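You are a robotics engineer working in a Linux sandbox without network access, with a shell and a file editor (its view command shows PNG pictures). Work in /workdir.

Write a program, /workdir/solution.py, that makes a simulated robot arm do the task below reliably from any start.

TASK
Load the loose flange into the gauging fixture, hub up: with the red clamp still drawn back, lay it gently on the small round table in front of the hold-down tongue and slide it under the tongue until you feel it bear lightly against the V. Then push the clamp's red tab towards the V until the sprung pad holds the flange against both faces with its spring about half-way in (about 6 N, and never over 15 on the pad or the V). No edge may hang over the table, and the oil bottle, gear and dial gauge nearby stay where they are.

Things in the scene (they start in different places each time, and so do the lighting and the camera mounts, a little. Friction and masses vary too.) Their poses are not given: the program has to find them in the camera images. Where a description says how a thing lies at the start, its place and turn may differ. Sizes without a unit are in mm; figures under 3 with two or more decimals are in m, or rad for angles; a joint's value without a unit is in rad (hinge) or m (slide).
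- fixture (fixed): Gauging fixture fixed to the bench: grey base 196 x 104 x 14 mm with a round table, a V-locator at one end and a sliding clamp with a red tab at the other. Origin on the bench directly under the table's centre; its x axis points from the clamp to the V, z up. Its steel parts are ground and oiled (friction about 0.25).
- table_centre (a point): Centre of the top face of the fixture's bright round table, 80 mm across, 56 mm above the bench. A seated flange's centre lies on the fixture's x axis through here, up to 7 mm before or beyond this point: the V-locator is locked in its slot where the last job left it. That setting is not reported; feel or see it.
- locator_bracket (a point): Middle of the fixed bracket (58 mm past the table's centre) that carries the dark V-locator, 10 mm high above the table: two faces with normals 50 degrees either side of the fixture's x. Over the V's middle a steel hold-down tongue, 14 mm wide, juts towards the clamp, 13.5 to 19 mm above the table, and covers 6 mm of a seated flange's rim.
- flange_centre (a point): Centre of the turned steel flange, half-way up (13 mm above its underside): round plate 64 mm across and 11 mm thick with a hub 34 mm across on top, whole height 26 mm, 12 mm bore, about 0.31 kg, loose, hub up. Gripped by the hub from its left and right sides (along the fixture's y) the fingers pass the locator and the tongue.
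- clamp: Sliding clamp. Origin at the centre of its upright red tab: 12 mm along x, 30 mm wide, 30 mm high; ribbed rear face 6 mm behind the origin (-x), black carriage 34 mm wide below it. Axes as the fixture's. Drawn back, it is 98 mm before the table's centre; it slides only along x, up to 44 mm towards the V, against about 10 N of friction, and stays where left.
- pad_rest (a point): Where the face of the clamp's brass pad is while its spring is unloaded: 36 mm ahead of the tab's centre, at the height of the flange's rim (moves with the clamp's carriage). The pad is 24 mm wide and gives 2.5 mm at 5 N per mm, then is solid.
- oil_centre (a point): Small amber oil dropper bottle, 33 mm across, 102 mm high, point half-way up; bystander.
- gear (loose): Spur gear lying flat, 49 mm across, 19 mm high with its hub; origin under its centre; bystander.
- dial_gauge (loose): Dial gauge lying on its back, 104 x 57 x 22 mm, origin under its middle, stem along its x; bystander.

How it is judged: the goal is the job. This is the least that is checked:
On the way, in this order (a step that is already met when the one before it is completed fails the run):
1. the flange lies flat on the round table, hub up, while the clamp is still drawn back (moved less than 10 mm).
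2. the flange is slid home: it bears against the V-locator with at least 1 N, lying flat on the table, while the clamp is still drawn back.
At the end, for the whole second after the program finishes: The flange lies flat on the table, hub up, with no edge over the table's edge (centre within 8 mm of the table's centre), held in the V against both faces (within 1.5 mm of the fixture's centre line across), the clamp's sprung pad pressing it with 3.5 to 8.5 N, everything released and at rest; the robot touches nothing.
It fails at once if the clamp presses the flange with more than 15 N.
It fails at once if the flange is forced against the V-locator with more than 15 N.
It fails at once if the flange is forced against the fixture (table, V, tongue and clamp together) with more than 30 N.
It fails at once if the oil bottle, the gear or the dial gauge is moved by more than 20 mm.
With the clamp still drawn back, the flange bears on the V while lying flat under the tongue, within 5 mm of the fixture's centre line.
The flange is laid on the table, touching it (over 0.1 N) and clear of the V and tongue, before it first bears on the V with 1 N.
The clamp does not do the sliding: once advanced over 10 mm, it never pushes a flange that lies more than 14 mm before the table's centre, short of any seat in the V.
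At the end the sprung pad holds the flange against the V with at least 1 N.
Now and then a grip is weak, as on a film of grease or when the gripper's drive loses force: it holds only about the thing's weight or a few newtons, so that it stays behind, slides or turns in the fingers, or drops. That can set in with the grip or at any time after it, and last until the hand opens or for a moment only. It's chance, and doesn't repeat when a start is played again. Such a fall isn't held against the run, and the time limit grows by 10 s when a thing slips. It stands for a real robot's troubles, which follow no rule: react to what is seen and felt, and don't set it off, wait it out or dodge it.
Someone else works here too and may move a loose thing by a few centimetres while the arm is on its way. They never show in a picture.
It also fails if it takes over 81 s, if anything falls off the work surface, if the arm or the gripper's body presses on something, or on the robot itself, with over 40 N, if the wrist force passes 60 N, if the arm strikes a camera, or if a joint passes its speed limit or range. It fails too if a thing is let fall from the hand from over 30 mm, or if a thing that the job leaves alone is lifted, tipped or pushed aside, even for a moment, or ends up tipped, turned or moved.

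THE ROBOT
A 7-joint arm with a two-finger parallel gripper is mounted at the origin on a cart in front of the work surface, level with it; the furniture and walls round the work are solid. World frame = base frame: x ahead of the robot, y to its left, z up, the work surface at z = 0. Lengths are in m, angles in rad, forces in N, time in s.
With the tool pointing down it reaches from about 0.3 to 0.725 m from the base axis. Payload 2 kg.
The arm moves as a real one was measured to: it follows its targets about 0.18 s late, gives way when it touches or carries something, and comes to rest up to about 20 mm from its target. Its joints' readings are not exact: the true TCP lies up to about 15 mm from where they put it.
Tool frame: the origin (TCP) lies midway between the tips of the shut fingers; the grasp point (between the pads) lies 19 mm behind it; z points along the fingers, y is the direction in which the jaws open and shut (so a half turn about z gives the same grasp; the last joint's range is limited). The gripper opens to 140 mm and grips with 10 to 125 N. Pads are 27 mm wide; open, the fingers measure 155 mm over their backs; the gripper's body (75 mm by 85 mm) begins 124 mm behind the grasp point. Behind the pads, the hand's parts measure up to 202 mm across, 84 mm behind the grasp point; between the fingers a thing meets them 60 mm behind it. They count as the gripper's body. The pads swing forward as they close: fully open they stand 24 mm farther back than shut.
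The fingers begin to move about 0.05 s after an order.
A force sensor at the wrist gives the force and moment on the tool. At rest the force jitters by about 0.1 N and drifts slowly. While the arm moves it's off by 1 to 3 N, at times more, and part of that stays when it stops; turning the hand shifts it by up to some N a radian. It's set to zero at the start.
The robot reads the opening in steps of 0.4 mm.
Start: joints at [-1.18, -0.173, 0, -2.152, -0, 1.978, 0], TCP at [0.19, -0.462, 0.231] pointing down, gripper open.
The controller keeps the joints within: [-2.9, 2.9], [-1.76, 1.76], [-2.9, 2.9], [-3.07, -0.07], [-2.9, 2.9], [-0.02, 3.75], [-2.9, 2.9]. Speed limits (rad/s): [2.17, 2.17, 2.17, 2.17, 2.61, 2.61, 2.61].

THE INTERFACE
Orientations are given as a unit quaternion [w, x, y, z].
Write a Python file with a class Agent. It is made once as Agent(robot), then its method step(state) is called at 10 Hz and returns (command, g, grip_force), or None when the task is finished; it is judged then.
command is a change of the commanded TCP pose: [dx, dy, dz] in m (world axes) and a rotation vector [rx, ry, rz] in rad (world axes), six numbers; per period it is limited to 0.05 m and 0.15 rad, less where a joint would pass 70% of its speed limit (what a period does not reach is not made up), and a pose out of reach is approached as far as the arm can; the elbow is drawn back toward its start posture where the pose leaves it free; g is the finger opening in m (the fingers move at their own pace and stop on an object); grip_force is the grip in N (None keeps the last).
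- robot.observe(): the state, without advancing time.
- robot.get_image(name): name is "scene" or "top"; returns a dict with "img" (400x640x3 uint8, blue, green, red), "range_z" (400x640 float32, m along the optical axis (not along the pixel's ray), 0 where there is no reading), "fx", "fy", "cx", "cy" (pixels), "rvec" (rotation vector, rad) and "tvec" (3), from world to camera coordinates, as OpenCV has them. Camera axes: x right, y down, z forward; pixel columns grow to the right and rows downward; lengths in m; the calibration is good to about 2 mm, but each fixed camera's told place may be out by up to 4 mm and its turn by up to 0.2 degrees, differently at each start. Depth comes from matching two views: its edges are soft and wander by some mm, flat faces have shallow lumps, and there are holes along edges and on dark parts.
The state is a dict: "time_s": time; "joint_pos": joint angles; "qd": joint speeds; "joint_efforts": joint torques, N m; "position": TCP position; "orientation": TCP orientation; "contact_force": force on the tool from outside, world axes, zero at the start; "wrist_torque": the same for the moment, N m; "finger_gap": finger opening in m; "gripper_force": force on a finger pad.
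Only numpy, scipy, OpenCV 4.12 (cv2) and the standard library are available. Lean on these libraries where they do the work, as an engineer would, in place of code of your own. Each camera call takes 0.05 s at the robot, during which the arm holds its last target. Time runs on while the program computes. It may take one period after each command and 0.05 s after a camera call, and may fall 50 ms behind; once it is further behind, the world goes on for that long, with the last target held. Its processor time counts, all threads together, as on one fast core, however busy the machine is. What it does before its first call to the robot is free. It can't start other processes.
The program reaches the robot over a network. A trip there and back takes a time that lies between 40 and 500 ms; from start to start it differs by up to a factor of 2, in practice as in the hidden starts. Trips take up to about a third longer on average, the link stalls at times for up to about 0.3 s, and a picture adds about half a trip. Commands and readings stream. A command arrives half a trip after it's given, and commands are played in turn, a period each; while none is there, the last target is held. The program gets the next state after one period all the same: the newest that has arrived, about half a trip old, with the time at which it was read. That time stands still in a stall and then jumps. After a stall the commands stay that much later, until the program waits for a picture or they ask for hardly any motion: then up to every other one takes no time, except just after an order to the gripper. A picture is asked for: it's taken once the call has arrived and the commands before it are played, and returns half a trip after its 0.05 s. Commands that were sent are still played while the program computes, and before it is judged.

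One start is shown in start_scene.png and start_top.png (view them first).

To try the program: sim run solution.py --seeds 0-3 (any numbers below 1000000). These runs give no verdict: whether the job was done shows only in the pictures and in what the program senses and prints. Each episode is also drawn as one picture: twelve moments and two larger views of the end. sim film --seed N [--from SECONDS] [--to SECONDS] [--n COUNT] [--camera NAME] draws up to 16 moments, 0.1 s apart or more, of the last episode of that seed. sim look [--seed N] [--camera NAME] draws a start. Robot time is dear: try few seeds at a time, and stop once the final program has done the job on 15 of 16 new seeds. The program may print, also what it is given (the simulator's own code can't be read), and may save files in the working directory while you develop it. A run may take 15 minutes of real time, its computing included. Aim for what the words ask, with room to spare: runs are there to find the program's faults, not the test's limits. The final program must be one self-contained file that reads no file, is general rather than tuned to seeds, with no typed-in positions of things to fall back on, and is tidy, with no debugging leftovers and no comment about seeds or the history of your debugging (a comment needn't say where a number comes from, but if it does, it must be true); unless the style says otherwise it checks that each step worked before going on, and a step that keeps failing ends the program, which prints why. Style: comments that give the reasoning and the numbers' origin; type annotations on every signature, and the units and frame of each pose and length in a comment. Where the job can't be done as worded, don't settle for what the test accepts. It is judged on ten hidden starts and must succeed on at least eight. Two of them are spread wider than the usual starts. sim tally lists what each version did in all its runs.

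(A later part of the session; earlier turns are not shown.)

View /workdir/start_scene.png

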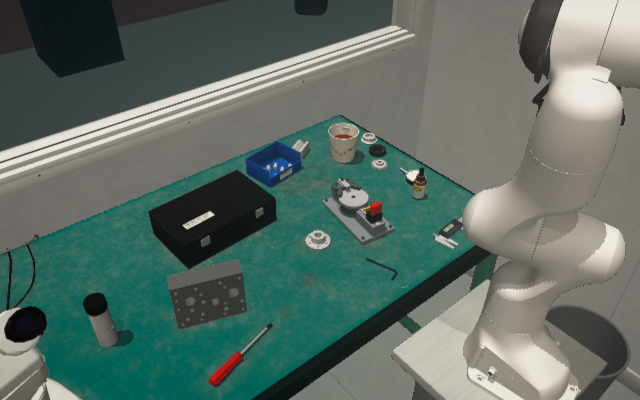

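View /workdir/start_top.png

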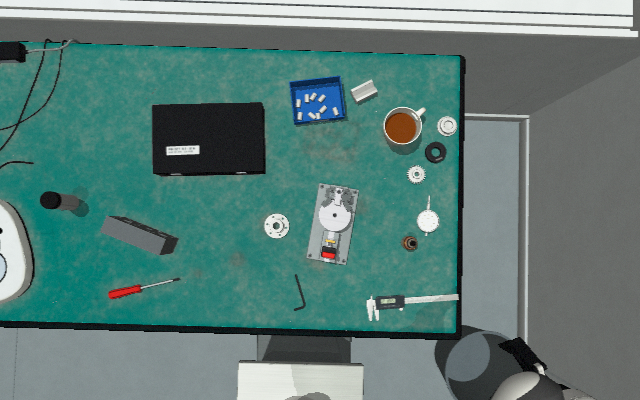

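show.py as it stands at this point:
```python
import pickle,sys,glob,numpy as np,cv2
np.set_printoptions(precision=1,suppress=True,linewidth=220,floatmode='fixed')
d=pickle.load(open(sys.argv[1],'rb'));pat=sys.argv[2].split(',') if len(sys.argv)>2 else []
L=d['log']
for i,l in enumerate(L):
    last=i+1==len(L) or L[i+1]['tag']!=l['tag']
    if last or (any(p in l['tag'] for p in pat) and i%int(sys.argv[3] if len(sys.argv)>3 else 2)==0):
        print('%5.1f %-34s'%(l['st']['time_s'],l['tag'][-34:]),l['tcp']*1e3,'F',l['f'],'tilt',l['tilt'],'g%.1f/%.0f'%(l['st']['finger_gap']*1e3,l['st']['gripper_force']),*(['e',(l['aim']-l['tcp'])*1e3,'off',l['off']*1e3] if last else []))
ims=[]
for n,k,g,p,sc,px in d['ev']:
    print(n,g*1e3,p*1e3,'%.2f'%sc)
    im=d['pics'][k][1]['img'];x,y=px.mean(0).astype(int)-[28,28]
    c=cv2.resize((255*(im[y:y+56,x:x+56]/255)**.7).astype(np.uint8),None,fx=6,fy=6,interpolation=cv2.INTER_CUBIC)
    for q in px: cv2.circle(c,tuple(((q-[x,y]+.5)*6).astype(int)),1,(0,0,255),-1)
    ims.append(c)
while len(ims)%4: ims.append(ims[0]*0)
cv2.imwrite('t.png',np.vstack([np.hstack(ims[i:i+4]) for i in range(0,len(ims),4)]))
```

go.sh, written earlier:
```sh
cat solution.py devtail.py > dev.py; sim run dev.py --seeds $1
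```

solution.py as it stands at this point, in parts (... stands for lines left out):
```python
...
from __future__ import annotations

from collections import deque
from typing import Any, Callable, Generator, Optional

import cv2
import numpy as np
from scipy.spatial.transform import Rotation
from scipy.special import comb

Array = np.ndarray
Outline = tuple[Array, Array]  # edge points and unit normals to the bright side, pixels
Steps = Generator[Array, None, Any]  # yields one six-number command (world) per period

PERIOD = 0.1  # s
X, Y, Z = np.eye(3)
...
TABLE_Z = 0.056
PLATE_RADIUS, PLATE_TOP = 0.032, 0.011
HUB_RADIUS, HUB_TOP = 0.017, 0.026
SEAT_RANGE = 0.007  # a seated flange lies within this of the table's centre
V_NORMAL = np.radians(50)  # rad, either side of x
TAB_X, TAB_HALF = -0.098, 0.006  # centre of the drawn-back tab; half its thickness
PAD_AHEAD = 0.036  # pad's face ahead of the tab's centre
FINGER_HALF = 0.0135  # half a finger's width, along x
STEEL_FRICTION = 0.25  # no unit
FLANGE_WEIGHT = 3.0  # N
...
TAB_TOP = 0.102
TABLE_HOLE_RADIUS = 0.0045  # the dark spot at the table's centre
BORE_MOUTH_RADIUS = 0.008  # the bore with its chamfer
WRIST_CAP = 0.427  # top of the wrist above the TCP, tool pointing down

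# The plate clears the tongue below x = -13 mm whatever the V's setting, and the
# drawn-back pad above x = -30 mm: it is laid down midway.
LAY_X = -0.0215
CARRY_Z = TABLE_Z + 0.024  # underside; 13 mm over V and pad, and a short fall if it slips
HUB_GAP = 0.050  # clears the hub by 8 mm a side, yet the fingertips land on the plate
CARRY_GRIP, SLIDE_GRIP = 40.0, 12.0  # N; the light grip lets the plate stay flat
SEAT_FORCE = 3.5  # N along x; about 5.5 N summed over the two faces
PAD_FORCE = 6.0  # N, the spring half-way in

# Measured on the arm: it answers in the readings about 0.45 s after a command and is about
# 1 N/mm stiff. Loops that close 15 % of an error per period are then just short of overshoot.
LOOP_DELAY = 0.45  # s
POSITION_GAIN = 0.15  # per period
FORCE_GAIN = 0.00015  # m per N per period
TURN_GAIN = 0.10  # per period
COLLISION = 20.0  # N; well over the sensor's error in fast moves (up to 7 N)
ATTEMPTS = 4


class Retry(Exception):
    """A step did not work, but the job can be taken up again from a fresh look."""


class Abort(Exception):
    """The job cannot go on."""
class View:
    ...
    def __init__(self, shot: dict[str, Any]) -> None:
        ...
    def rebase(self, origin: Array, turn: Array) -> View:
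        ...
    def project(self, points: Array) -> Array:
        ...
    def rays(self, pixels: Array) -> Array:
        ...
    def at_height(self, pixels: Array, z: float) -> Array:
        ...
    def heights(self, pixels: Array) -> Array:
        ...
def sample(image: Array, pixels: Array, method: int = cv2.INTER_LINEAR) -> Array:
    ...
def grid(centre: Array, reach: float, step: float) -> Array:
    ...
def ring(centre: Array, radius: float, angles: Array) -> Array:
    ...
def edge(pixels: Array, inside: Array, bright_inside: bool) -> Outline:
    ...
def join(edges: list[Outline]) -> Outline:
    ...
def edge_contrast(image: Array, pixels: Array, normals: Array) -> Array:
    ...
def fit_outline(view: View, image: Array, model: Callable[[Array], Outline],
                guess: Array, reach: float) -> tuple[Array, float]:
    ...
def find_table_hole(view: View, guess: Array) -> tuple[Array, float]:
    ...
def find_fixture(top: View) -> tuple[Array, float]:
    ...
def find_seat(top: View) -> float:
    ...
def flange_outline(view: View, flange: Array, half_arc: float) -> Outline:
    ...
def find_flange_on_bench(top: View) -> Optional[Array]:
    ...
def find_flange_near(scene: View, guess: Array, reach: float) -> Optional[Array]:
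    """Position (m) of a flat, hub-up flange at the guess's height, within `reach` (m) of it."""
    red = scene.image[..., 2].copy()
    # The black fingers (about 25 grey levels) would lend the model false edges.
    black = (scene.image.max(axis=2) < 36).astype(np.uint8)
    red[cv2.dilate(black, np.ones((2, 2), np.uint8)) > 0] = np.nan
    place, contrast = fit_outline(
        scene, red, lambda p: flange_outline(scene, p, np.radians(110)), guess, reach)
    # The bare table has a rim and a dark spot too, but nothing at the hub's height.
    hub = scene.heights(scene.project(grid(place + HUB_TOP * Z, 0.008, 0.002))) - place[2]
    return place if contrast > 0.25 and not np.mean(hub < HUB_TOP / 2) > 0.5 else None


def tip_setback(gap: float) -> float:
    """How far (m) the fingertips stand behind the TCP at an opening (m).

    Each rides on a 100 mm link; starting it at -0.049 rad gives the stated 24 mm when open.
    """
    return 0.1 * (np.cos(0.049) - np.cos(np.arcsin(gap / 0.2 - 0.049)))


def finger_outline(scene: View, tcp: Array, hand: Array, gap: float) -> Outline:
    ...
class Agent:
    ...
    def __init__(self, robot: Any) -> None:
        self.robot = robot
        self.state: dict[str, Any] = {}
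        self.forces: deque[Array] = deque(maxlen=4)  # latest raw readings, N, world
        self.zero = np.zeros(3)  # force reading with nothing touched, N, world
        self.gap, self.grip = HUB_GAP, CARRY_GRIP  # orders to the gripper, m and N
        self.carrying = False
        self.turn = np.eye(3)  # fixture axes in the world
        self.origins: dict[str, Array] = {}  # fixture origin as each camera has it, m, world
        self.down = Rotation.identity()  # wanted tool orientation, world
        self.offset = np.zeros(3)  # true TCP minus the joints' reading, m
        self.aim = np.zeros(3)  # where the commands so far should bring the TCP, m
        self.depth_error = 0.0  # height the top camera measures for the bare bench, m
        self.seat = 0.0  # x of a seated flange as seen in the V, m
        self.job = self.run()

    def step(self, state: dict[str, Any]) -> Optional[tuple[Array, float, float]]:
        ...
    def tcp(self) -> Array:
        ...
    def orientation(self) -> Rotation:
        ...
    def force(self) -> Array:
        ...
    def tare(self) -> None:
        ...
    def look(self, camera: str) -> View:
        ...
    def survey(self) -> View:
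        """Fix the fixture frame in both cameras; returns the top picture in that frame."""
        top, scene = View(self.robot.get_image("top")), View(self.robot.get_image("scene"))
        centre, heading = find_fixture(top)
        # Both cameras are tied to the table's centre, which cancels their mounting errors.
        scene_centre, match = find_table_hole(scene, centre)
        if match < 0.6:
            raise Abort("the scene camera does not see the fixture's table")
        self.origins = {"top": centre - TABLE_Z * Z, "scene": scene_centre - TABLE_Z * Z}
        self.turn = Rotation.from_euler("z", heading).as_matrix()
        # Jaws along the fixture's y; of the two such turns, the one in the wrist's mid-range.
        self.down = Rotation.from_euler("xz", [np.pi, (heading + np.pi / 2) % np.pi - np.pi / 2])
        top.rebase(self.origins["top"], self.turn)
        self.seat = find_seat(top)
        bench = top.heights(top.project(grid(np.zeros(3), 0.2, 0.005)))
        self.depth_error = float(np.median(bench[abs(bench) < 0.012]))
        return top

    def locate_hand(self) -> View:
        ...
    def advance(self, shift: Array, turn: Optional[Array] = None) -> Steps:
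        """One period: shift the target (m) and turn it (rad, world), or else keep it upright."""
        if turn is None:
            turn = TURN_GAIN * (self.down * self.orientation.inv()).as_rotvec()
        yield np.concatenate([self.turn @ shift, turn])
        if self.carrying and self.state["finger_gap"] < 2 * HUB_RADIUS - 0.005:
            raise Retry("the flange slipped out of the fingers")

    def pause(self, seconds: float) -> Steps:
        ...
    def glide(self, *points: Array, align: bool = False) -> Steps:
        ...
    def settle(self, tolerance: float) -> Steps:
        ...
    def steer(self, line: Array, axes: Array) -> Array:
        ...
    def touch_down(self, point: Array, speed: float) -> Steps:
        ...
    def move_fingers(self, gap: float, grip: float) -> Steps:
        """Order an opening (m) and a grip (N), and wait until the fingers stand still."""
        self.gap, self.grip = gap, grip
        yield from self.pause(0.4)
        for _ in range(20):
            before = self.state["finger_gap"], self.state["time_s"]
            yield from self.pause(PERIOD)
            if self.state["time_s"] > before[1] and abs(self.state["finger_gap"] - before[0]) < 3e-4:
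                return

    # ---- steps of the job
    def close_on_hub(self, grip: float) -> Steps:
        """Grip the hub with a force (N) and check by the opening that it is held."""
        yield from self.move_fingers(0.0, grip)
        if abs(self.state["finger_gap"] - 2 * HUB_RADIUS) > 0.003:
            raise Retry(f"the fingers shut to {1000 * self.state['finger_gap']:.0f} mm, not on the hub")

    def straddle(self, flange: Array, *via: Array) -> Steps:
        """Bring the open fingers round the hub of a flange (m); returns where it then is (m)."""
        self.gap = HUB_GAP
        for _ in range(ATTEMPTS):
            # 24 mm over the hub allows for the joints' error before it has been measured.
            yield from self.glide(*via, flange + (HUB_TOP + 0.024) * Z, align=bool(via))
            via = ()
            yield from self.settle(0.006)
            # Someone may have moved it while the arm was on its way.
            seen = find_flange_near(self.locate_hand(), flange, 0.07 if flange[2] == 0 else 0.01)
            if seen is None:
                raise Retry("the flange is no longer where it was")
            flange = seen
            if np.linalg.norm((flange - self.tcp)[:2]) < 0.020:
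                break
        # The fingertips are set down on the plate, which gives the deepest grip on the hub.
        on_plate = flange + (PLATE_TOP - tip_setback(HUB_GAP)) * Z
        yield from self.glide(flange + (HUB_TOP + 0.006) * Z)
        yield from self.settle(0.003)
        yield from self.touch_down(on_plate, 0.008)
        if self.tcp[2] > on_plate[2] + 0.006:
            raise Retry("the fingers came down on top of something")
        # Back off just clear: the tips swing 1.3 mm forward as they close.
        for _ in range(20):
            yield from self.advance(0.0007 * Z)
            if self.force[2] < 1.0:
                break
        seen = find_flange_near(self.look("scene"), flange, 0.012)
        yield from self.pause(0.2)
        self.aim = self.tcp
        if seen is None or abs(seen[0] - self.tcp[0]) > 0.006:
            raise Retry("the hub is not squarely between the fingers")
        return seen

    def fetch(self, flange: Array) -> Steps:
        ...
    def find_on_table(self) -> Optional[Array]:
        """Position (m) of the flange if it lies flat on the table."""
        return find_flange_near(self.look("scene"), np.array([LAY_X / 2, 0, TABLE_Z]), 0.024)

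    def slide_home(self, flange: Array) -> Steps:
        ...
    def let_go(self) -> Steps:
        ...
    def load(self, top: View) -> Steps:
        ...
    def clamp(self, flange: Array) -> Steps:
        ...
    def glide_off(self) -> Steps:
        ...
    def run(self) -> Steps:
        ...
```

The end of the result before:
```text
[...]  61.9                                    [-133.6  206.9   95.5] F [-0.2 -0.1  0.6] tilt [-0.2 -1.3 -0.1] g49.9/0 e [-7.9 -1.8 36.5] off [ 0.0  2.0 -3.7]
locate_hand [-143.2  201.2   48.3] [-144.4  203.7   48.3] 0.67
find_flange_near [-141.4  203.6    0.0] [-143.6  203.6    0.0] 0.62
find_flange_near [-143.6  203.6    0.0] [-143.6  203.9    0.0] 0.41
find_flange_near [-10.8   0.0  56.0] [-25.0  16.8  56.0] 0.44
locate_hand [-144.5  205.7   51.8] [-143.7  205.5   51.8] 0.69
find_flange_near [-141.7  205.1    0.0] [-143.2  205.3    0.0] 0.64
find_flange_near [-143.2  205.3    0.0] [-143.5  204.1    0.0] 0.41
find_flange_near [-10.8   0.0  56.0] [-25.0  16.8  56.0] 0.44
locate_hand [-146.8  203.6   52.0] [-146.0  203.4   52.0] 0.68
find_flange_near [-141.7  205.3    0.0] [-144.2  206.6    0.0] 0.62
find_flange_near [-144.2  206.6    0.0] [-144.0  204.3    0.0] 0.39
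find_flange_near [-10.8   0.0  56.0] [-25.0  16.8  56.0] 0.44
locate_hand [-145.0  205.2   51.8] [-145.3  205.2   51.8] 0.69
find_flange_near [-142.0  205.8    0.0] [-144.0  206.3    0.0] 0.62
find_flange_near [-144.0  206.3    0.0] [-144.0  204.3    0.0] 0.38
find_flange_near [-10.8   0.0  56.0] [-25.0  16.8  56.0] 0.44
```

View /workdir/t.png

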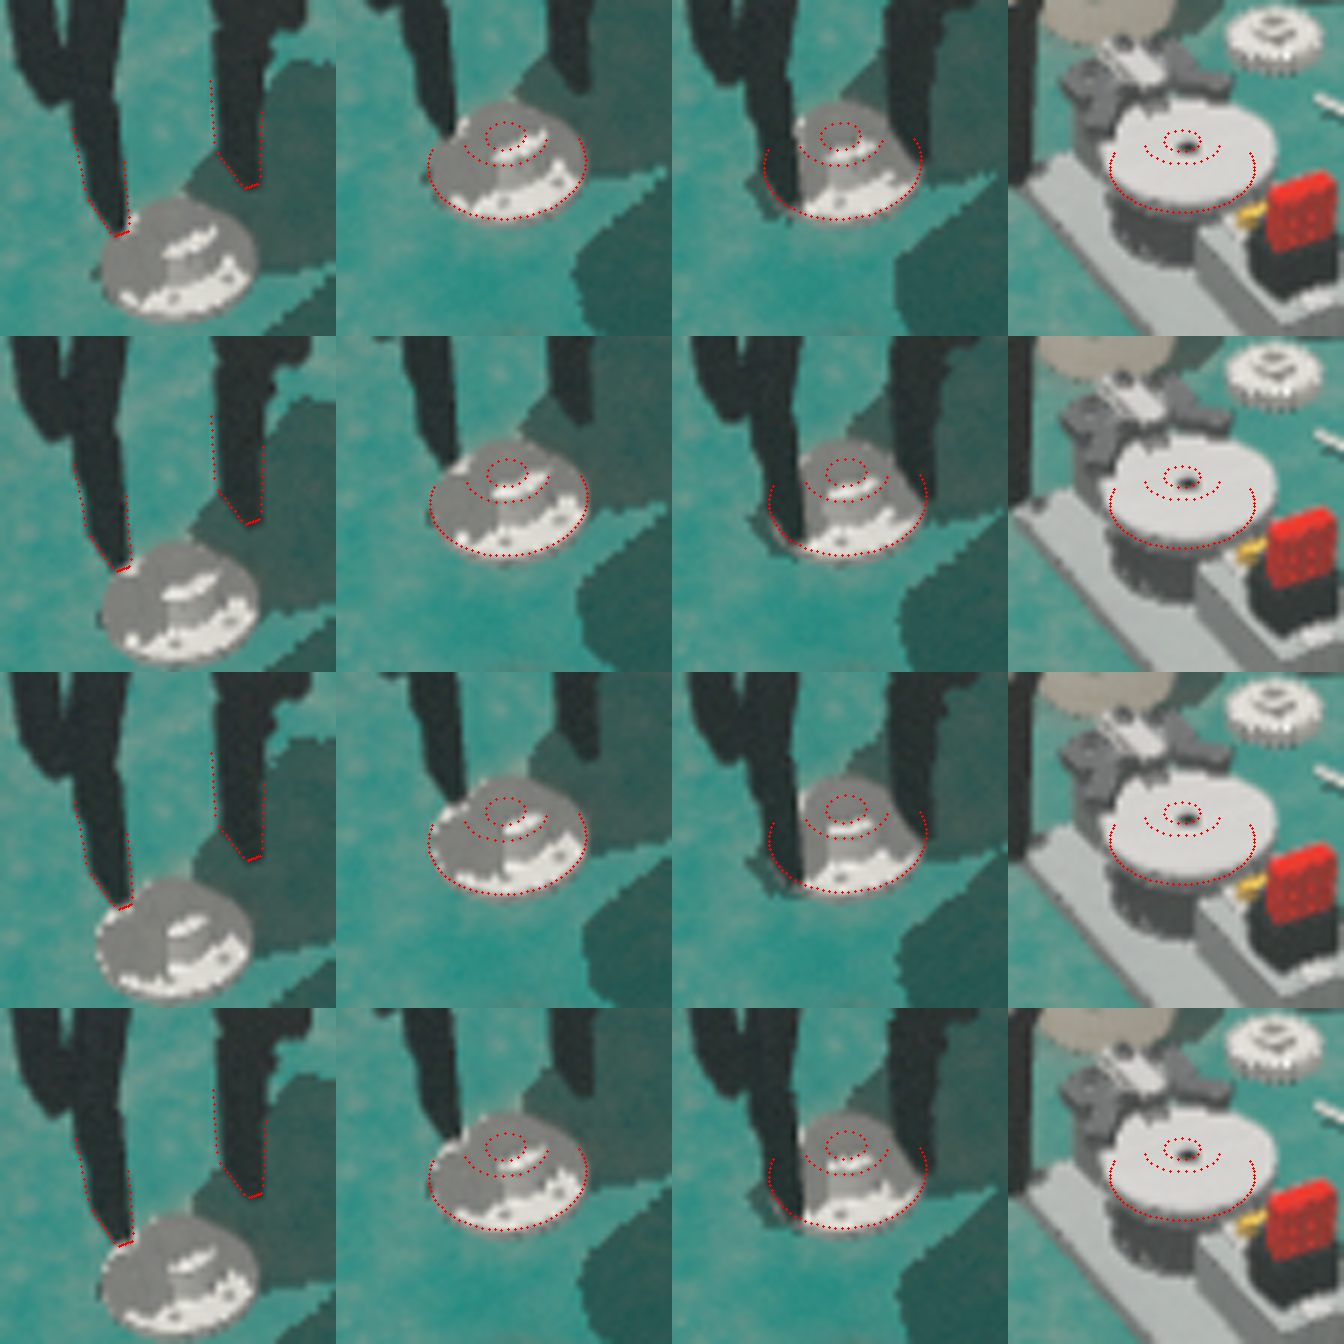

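```bash
cd /workdir; python3 - <<'E'
s=open('solution.py').read()
s=s.replace('''        for _ in range(20):
            yield from self.advance(0.0007 * Z)
            if self.force[2] < 1.0:
                break
        seen = find_flange_near(self.look("scene"), flange, 0.012)
        yield from self.pause(0.2)
''','''        # It takes about 9 mm of command to unload the arm and reverse its joints' friction.
        yield from self.advance(0.009 * Z)
        seen = find_flange_near(self.look("scene"), flange, 0.012)
        yield from self.pause(0.3)
''')
s=s.replace('self.state["finger_gap"] < 2 * HUB_RADIUS - 0.005','self.state["finger_gap"] < ON_HUB[0]')
s=s.replace('if abs(self.state["finger_gap"] - 2 * HUB_RADIUS) > 0.003:','if not ON_HUB[0] < self.state["finger_gap"] < ON_HUB[1]:')
s=s.replace('CARRY_GRIP, SLIDE','ON_HUB = (0.027, 0.037)  # opening read with the hub held; flex takes 3 mm off at 40 N\nCARRY_GRIP, SLIDE',1)
open('solution.py','w').write(s)
E
sh go.sh 0; python3 show.py $(ls -t data/r_*|head -1) fetch/touch,slide,clamp
```

View /workdir/t.png

```text
seed 0: ran (35.33 s, 0.16 s of it while the program computed)
  peaks (forces smoothed over 0.04 s; joint_speed as a share of its limit): {'wrist_N': 9.37, 'joint_speed': 0.32}
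  printed:
    At 28.8 s: the flange is not seen seated in the V
    Stopped at 33.3 s: no flange lies hub up on the bench or flat on the table
    data/r_8_1356.pkl seat 2.8
seed 0 drawn, picture: /workdir/pics/film_10_0.png
1 run
  3.1 fetch/straddle/glide               [-150.9  199.6   66.3] F [-5.0 -2.5 -0.8] tilt [-0.1  0.5 -3.6] g49.9/0 e [  9.5   4.1 -16.3] off [0.0 0.0 0.0]
  3.8 fetch/straddle/settle/pause        [-149.3  201.6   48.9] F [-5.6 -2.6 -0.3] tilt [-0.1  0.7 -1.1] g49.9/0 e [8.0 2.0 1.1] off [0.0 0.0 0.0]
  4.3 fetch/straddle/settle              [-147.5  200.9   49.0] F [-5.0 -2.8 -0.1] tilt [-0.3  0.5 -0.9] g49.9/0 e [6.1 2.7 1.0] off [0.0 0.0 0.0]
  4.6 fetch/straddle/settle/pause        [-144.4  201.3   50.6] F [-5.3 -2.6 -0.3] tilt [-0.3  0.2 -0.5] g49.9/0 e [ 3.0  2.4 -0.6] off [0.0 0.0 0.0]
  5.7 fetch/straddle/glide               [-143.3  204.0   45.0] F [-5.3 -2.8  0.0] tilt [-0.4  0.0 -0.4] g49.9/0 e [ -0.3  -0.3 -13.0] off [-1.3  2.5 -2.5]
  6.6 fetch/straddle/settle/pause        [-142.5  204.3   31.2] F [-5.5 -2.8 -0.4] tilt [-0.4  0.2 -0.3] g49.9/0 e [-1.1 -0.7  0.8] off [-1.3  2.5 -2.5]
  9.0 fetch/straddle/touch_down          [-143.9  203.7    8.6] F [-0.3 -0.6  1.5] tilt [-0.1 -0.0  0.1] g49.9/1 e [ 0.3 -0.0 23.4] off [-1.3  2.5 -2.5]
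  9.1 fetch/straddle                     [-143.9  203.6    8.4] F [-1.0 -0.8  3.0] tilt [-0.1 -0.0  0.0] g49.9/1 e [0.0 0.0 0.0] off [-1.3  2.5 -2.5]
  9.6 fetch/straddle/pause               [-143.8  203.7    8.6] F [-0.4 -0.6  1.2] tilt [-0.0 -0.0 -0.0] g49.9/1 e [-0.1 -0.1 -0.2] off [-1.3  2.5 -2.5]
 10.1 ch/close_on_hub/move_fingers/pause [-141.5  203.5   11.7] F [ 0.3 -0.7  1.8] tilt [ 0.1 -0.3 -0.0] g30.8/43 e [-2.2  0.2 -3.1] off [-1.3  2.5 -2.5]
 12.2 fetch/glide                        [-28.2  42.2  85.8] F [ 0.6 -0.6 -3.1] tilt [-0.0 -1.1 -0.2] g30.8/42 e [  8.8 -42.2   5.9] off [-1.3  2.5 -2.5]
 12.8 fetch/settle/pause                 [-21.6  -0.8  85.0] F [ 0.1  0.0 -2.4] tilt [-0.1 -0.9 -0.1] g30.8/42 e [2.2 0.8 6.6] off [-1.3  2.5 -2.5]
 13.3 fetch/settle                       [-21.8   1.3  85.8] F [ 0.0 -0.4 -2.7] tilt [ 0.0 -0.8  0.0] g30.8/42 e [ 2.3 -1.3  5.8] off [-1.3  2.5 -2.5]
 14.6 fetch/settle/pause                 [-21.1   6.0  90.1] F [-0.1 -0.4 -2.3] tilt [ 0.4 -0.5 -0.0] g30.8/42 e [ 1.7 -6.0  1.5] off [-2.0  6.5 -2.8]
 15.5 fetch/settle                       [-20.0   3.2  91.4] F [-0.2 -0.5 -2.5] tilt [ 0.5 -0.3 -0.3] g30.8/42 e [ 0.6 -3.2  0.3] off [-2.0  6.5 -2.8]
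 15.8 fetch/settle/pause                 [-19.4   2.2  91.6] F [ 0.2 -0.1 -2.6] tilt [ 0.6 -0.2 -0.3] g30.8/42 e [-0.1 -2.2  0.0] off [-2.0  6.5 -2.8]
 15.9 fetch/touch_down                   [-19.3   2.0  91.6] F [-0.1  0.1  0.1] tilt [ 0.6 -0.1 -0.3] g30.8/42
 16.1 fetch/touch_down                   [-19.2   2.2  91.6] F [-0.2  0.3  0.1] tilt [ 0.6 -0.1 -0.3] g30.8/42
 16.3 fetch/touch_down                   [-19.7   2.4  90.3] F [-0.1  0.1  0.4] tilt [ 0.6 -0.0 -0.3] g30.8/42
 16.4 fetch/touch_down                   [-20.6   2.3  88.1] F [-0.6 -0.3  0.2] tilt [ 0.6  0.2 -0.3] g30.8/42
 16.7 fetch/touch_down                   [-22.8   2.0  82.9] F [-0.4  0.3  0.2] tilt [ 0.6  0.7 -0.3] g30.8/42
 16.9 fetch/touch_down                   [-23.9   1.7  80.4] F [0.1 0.1 0.4] tilt [ 0.6  1.0 -0.3] g30.8/42
 17.1 fetch/touch_down                   [-24.9   1.0  77.9] F [0.0 0.2 0.7] tilt [ 0.5  1.2 -0.2] g30.8/42
 17.3 fetch/touch_down                   [-24.6   0.4  75.9] F [-0.0 -0.1  0.3] tilt [ 0.4  1.2 -0.1] g30.8/42
 17.5 fetch/touch_down                   [-23.0  -0.0  74.3] F [-0.2 -0.3 -0.2] tilt [0.3 1.0 0.0] g30.8/42
 17.7 fetch/touch_down                   [-21.3  -0.3  73.1] F [-0.7 -0.2 -0.3] tilt [0.2 0.8 0.1] g30.8/42
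 17.9 fetch/touch_down                   [-19.7  -0.4  72.1] F [-0.5  0.3 -0.2] tilt [0.1 0.6 0.2] g30.8/42
 18.1 fetch/touch_down                   [-18.5  -0.3  71.3] F [-0.0  0.4  0.4] tilt [0.1 0.4 0.3] g30.8/42
 18.3 fetch/touch_down                   [-17.5  -0.3  70.5] F [-0.2 -0.0  0.1] tilt [0.1 0.3 0.3] g30.8/42
 18.5 fetch/touch_down                   [-16.9  -0.2  69.7] F [ 0.0 -0.2  0.3] tilt [0.1 0.2 0.3] g30.8/42
 18.7 fetch/touch_down                   [-16.3  -0.2  69.0] F [-0.1  0.0  0.2] tilt [0.0 0.1 0.4] g30.8/42
 18.9 fetch/touch_down                   [-16.1  -0.1  68.4] F [-0.7 -0.1  1.3] tilt [0.0 0.1 0.4] g30.8/43
 19.0 fetch/touch_down                   [-15.9  -0.1  68.4] F [-0.6 -0.3  1.5] tilt [0.0 0.1 0.4] g30.8/43 e [-3.5  0.1 23.3] off [-2.0  6.5 -2.8]
 19.3 fetch/pause                        [-15.9  -0.1  68.3] F [-1.1  0.0  3.9] tilt [0.0 0.1 0.4] g30.8/43 e [-0.1  0.0  0.1] off [-2.0  6.5 -2.8]
 19.8 move_fingers/pause                 [-14.9  -0.1  67.8] F [-0.2 -0.0  2.9] tilt [ 0.0 -0.2  0.4] g44.1/0 e [-1.1 -0.0  0.5] off [-2.0  6.5 -2.8]
 20.3 pause                              [-14.6  -0.0  67.8] F [-0.2  0.0  3.0] tilt [ 0.1 -0.2  0.4] g44.1/0 e [-1.3 -0.1  0.5] off [-2.0  6.5 -2.8]
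 20.5 me/close_on_hub/move_fingers/pause [-14.6  -0.0  67.8] F [0.0 0.0 0.1] tilt [ 0.1 -0.2  0.4] g44.1/0
 20.7 me/close_on_hub/move_fingers/pause [-14.4   0.1  67.9] F [-0.2  0.4  1.0] tilt [ 0.1 -0.3  0.5] g32.8/14
 20.8 me/close_on_hub/move_fingers/pause [-14.4   0.1  67.9] F [-0.1  0.2  0.8] tilt [ 0.0 -0.3  0.5] g32.8/14 e [-1.5 -0.2  0.4] off [-2.0  6.5 -2.8]
 20.9 slide_home                         [-14.4   0.1  68.0] F [-0.2  0.2  0.8] tilt [ 0.0 -0.3  0.5] g32.8/14
 21.1 slide_home                         [-14.4   0.1  67.9] F [-0.4  0.3  1.0] tilt [ 0.1 -0.3  0.5] g32.8/14
 21.3 slide_home                         [-14.4   0.1  68.0] F [-0.3  0.3  1.0] tilt [ 0.1 -0.3  0.5] g32.8/14
 21.5 slide_home                         [-14.4   0.1  67.9] F [-0.3  0.3  1.0] tilt [ 0.1 -0.3  0.5] g32.8/14
 21.7 slide_home                         [-14.4   0.1  67.9] F [-0.3  0.3  1.0] tilt [ 0.1 -0.3  0.5] g32.8/14
 21.9 slide_home                         [-14.5   0.1  67.9] F [-0.3  0.5  1.0] tilt [ 0.1 -0.3  0.5] g32.8/14
 22.1 slide_home                         [-14.4   0.1  68.0] F [-0.3  0.5  0.4] tilt [ 0.1 -0.3  0.4] g32.8/14
 22.3 slide_home                         [-14.2   0.1  68.0] F [-0.7  0.6  0.4] tilt [ 0.1 -0.3  0.3] g32.8/14
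 22.5 slide_home                         [-13.3  -0.0  68.0] F [-0.8  0.3  0.5] tilt [ 0.1 -0.3  0.2] g32.8/14
 22.7 slide_home                         [-11.7  -0.2  68.0] F [-0.8  0.1  0.8] tilt [ 0.0 -0.4  0.2] g32.8/14
 22.9 slide_home                         [-10.0  -0.2  68.0] F [-1.0  0.4  1.1] tilt [ 0.0 -0.5  0.1] g32.8/14
 23.1 slide_home                         [-8.2 -0.3 68.0] F [-0.9  0.0  1.2] tilt [ 0.0 -0.6  0.1] g32.8/14
 23.3 slide_home                         [-6.3 -0.2 68.0] F [-1.0  0.2  1.3] tilt [ 0.0 -0.6  0.1] g32.8/14
 23.5 slide_home                         [-4.3 -0.1 68.0] F [-1.1  0.3  1.6] tilt [-0.0 -0.7  0.1] g32.8/14
 23.7 slide_home                         [-2.2 -0.1 68.0] F [-1.1 -0.1  1.6] tilt [-0.0 -0.8  0.0] g32.8/14
 23.9 slide_home                         [-0.6  0.0 68.1] F [-0.9  0.2  1.6] tilt [-0.0 -0.8  0.0] g32.8/14
 24.1 slide_home                         [-0.0  0.0 68.1] F [-1.1  0.0  1.0] tilt [-0.0 -0.7  0.0] g32.8/14
 24.3 slide_home                         [ 1.3 -0.0 68.1] F [-0.7 -0.4  1.8] tilt [-0.0 -0.6  0.0] g32.8/14
 24.5 slide_home                         [ 1.7 -0.0 68.1] F [-1.0 -0.1  1.7] tilt [-0.0 -0.5  0.0] g32.8/14
 24.7 slide_home                         [ 2.1 -0.0 68.0] F [-1.5 -0.2  1.9] tilt [-0.0 -0.4  0.0] g32.8/14
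 24.9 slide_home                         [ 3.0 -0.1 68.1] F [-1.3  0.1  1.6] tilt [-0.0 -0.3  0.0] g32.8/14
 25.1 slide_home                         [ 3.1 -0.1 68.1] F [-1.6 -0.1  1.8] tilt [-0.0 -0.1  0.0] g32.8/14
 25.3 slide_home                         [ 3.2 -0.1 68.1] F [-2.1  0.0  1.8] tilt [-0.0  0.1  0.0] g32.8/14
 25.5 slide_home                         [ 3.2 -0.2 68.1] F [-2.2 -0.1  2.1] tilt [-0.0  0.2  0.0] g32.8/14
 25.7 slide_home                         [ 3.4 -0.3 68.1] F [-2.3  0.0  2.3] tilt [-0.0  0.3  0.0] g32.8/14
 25.9 slide_home                         [ 3.5 -0.4 68.1] F [-2.5 -0.3  2.3] tilt [-0.0  0.4 -0.0] g32.8/14
 26.1 slide_home                         [ 3.7 -0.5 68.1] F [-2.6 -0.4  2.3] tilt [-0.0  0.4 -0.0] g32.8/14
 26.3 slide_home                         [ 4.0 -0.8 68.1] F [-3.0 -0.5  2.0] tilt [-0.1  0.4 -0.0] g32.8/14
 26.5 slide_home                         [ 4.1 -0.7 68.1] F [-3.2 -0.5  2.1] tilt [-0.1  0.4 -0.0] g32.8/14
 26.7 slide_home                         [ 4.1 -0.8 68.2] F [-3.3 -0.7  1.9] tilt [-0.1  0.4 -0.0] g32.8/14
 26.9 slide_home                         [ 4.1 -0.7 68.1] F [-3.3 -0.8  1.8] tilt [-0.1  0.4 -0.0] g32.8/14
 27.1 slide_home                         [ 4.1 -0.8 68.1] F [-3.3 -0.8  1.7] tilt [-0.1  0.4 -0.0] g32.8/14
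 27.3 slide_home                         [ 4.1 -0.8 68.1] F [-3.3 -0.6  1.8] tilt [-0.1  0.4 -0.0] g32.8/14
 27.4 slide_home                         [ 4.1 -0.8 68.1] F [-3.4 -0.5  1.7] tilt [-0.1  0.4 -0.0] g32.8/14 e [-20.0   0.7   0.3] off [-2.0  6.5 -2.8]
 28.0 let_go/move_fingers/pause          [ 5.0 -0.6 68.5] F [-0.2 -0.1  0.2] tilt [-0.0  0.4 -0.0] g49.9/0 e [-21.0   0.5  -0.1] off [-2.0  6.5 -2.8]
 28.7 let_go/glide                       [11.2 -0.2 73.6] F [-0.6  0.4 -0.7] tilt [-0.0 -0.3  0.0] g49.9/0 e [-6.0 -0.3 58.4] off [-2.0  6.5 -2.8]
 29.6 let_go/move_fingers/pause          [ 17.1   0.5 128.6] F [-0.1  0.1 -0.5] tilt [ 0.1 -0.9  0.0] g49.9/0 e [-12.0  -1.0   3.4] off [-2.0  6.5 -2.8]
 30.1 let_go/glide                       [ 17.0   0.5 128.5] F [-0.1  0.1 -0.4] tilt [ 0.1 -0.9  0.0] g49.9/0 e [ 0.1 -0.0  3.5] off [-2.0  6.5 -2.8]
 32.9 glide                              [-255.3 -370.0  227.8] F [ 0.5 -1.5 -0.9] tilt [-0.2 -0.8 -1.6] g49.9/0 e [-43.0 -50.3  -0.0] off [-2.0  6.5 -2.8]
 33.2 pause                              [-299.9 -415.7  229.6] F [-0.3 -0.4  0.1] tilt [-0.3 -1.1 -1.4] g49.9/0 e [ 1.5 -4.7 -1.8] off [-2.0  6.5 -2.8]
 33.3                                    [-303.2 -420.5  229.5] F [-0.4  0.2 -0.2] tilt [-0.4 -0.9 -1.3] g49.9/0 e [ 4.9  0.2 -1.7] off [-2.0  6.5 -2.8]
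locate_hand [-143.2  201.2   48.3] [-144.4  203.7   48.3] 0.67
find_flange_near [-141.4  203.6    0.0] [-143.6  203.6    0.0] 0.62
find_flange_near [-143.6  203.6    0.0] [-143.6  204.1    0.0] 0.40
locate_hand [-20.4   1.6  90.2] [-21.1   5.6  90.2] 0.78
find_flange_near [-10.8   0.0  56.0] [-18.2  16.0  56.0] 0.37
find_flange_near [-10.8   0.0  56.0] [-17.0  16.8  56.0] 0.25
find_flange_near [-10.8   0.0  56.0] [-20.2  17.2  56.0] 0.27
```

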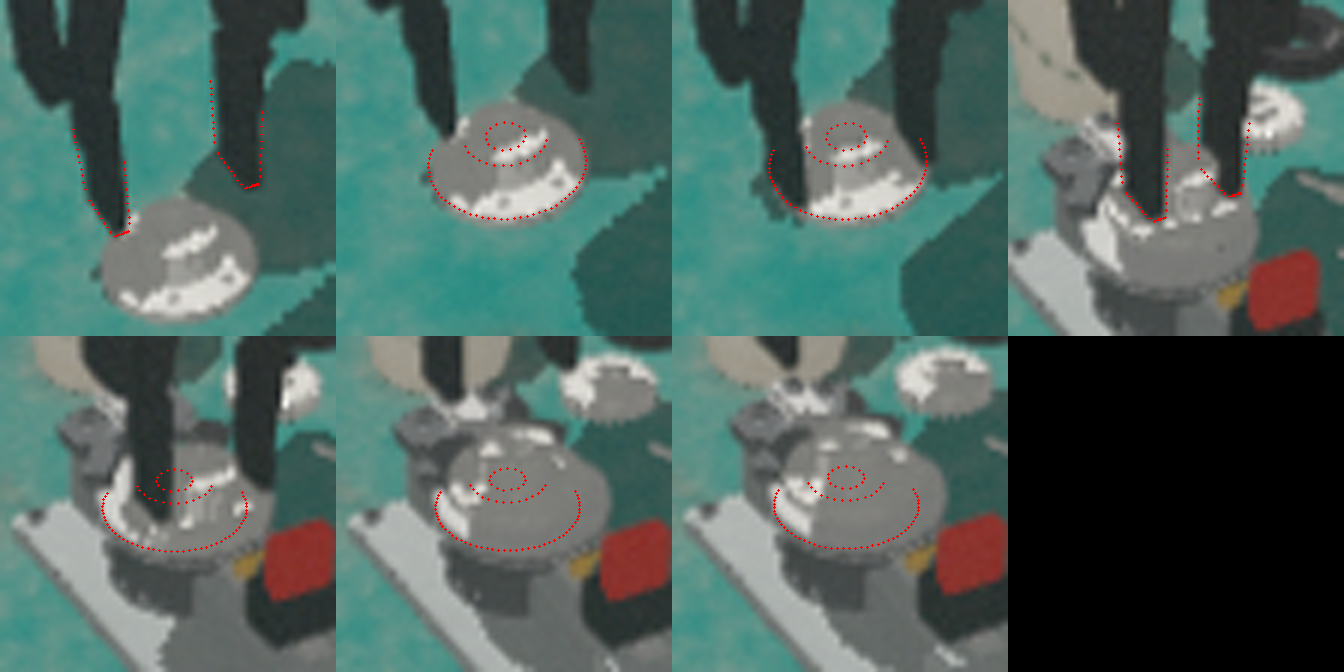

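```bash
cd /workdir; python3 - <<'E'
s=open('solution.py').read()
a=s.index('    # The bare table has a rim');b=s.index('def tip_setback')
s=s[:a]+'''    return place if contrast > 0.25 else None


def table_relief(scene: View) -> Array:
    """Height (m) seen along the rays through a grid on the table's plane; NaN if unread."""
    return scene.heights(scene.project(grid(TABLE_Z * Z, 0.080, RELIEF_STEP)))


def find_flange_on_table(scene: View, empty: Array) -> Optional[Array]:
    """Position (m) of a flange lying on the table, given the `table_relief` (m) without it.

    In shadow, steel on steel shows no edges, so this goes by depth: good to about 3 mm.
    """
    middle = len(empty) // 2
    level = np.nanmedian(empty[middle - 8:middle + 9, middle - 8:middle + 9])
    before, now = np.maximum(empty - level, 0), np.maximum(table_relief(scene) - level, 0)
    # The relief a flange at the table's centre would add, blurred as the camera blurs it.
    spots = grid(np.zeros(3), 0.056, RELIEF_STEP)[..., :2]
    to_eye = scene.eye - TABLE_Z * Z
    model = np.zeros(spots.shape[:2])
    for z in np.linspace(0, HUB_TOP, 27):
        radii = np.linalg.norm(spots + z * to_eye[:2] / to_eye[2], axis=-1)
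        model[radii < (PLATE_RADIUS if z <= PLATE_TOP else HUB_RADIUS)] = z
    model = cv2.GaussianBlur(model, (0, 0), 0.004 / RELIEF_STEP)
    before, now = (sliding_window_view(relief, model.shape) for relief in (before, now))
    # How much better each placing explains the picture than an empty table does.
    gain = np.nansum(abs(now - before) - abs(now - np.maximum(before, model)), axis=(2, 3))
    if gain.max() < 0.3 * model.sum():
        return None
    index = np.array(np.unravel_index(gain.argmax(), gain.shape))
    return np.append((index - len(gain) // 2) * RELIEF_STEP, TABLE_Z)


'''+s[b:]
s=s.replace("from scipy.spatial","from numpy.lib.stride_tricks import sliding_window_view\nfrom scipy.spatial")
s=s.replace("ATTEMPTS = 4\n","ATTEMPTS = 4\nRELIEF_STEP = 0.002  # m, a little under a pixel\n")
s=s.replace('''return find_flange_near(self.look("scene"), np.array([LAY_X / 2, 0, TABLE_Z]), 0.024)''','''return find_flange_on_table(self.look("scene"), self.empty_table)''')
s=s.replace('''        self.seat = find_seat(top)
''','''        self.seat = find_seat(top)
        self.empty_table = table_relief(scene.rebase(self.origins["scene"], self.turn))
''')
s=s.replace('''        self.job = self''','''        self.empty_table = np.zeros((0, 0))  # `table_relief` before loading, m
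        self.job = self''')
open('solution.py','w').write(s)
E
cat > off3.py <<'E'
import pickle,sys,time,cv2,numpy as np
from solution import *
np.set_printoptions(precision=1,suppress=True)
row=[]
for f in sys.argv[1:]:
  d=pickle.load(open(f,'rb'));V=[(View(p).rebase(d['origins'][n],d['turn']),st) for n,p,st in d['pics'] if n=='scene']
  e=table_relief(V[0][0])
  for v,st in V:
    t=time.time();r=find_flange_on_table(v,e);print('%.1f'%st['time_s'],None if r is None else r*1e3,'%.3f'%(time.time()-t))
    row.append(cv2.resize(cv2.applyColorMap(np.clip(np.nan_to_num(table_relief(v)-.04)*5000,0,255).astype(np.uint8),cv2.COLORMAP_TURBO)[::-1,::-1],None,fx=2,fy=2))
cv2.imwrite('t.png',np.hstack(row[:10]))
E
python3 off3.py data/r_8*
```

View /workdir/t.png

```text
0.4 None 0.188
5.1 None 0.129
9.4 None 0.052
14.1 [-6.  2. 56.] 0.031
20.1 [-10.   6.  56.] 0.032
29.2 [ 0.  4. 56.] 0.027
30.7 [-2.  4. 56.] 0.024
33.7 [ 2.  4. 56.] 0.024
```

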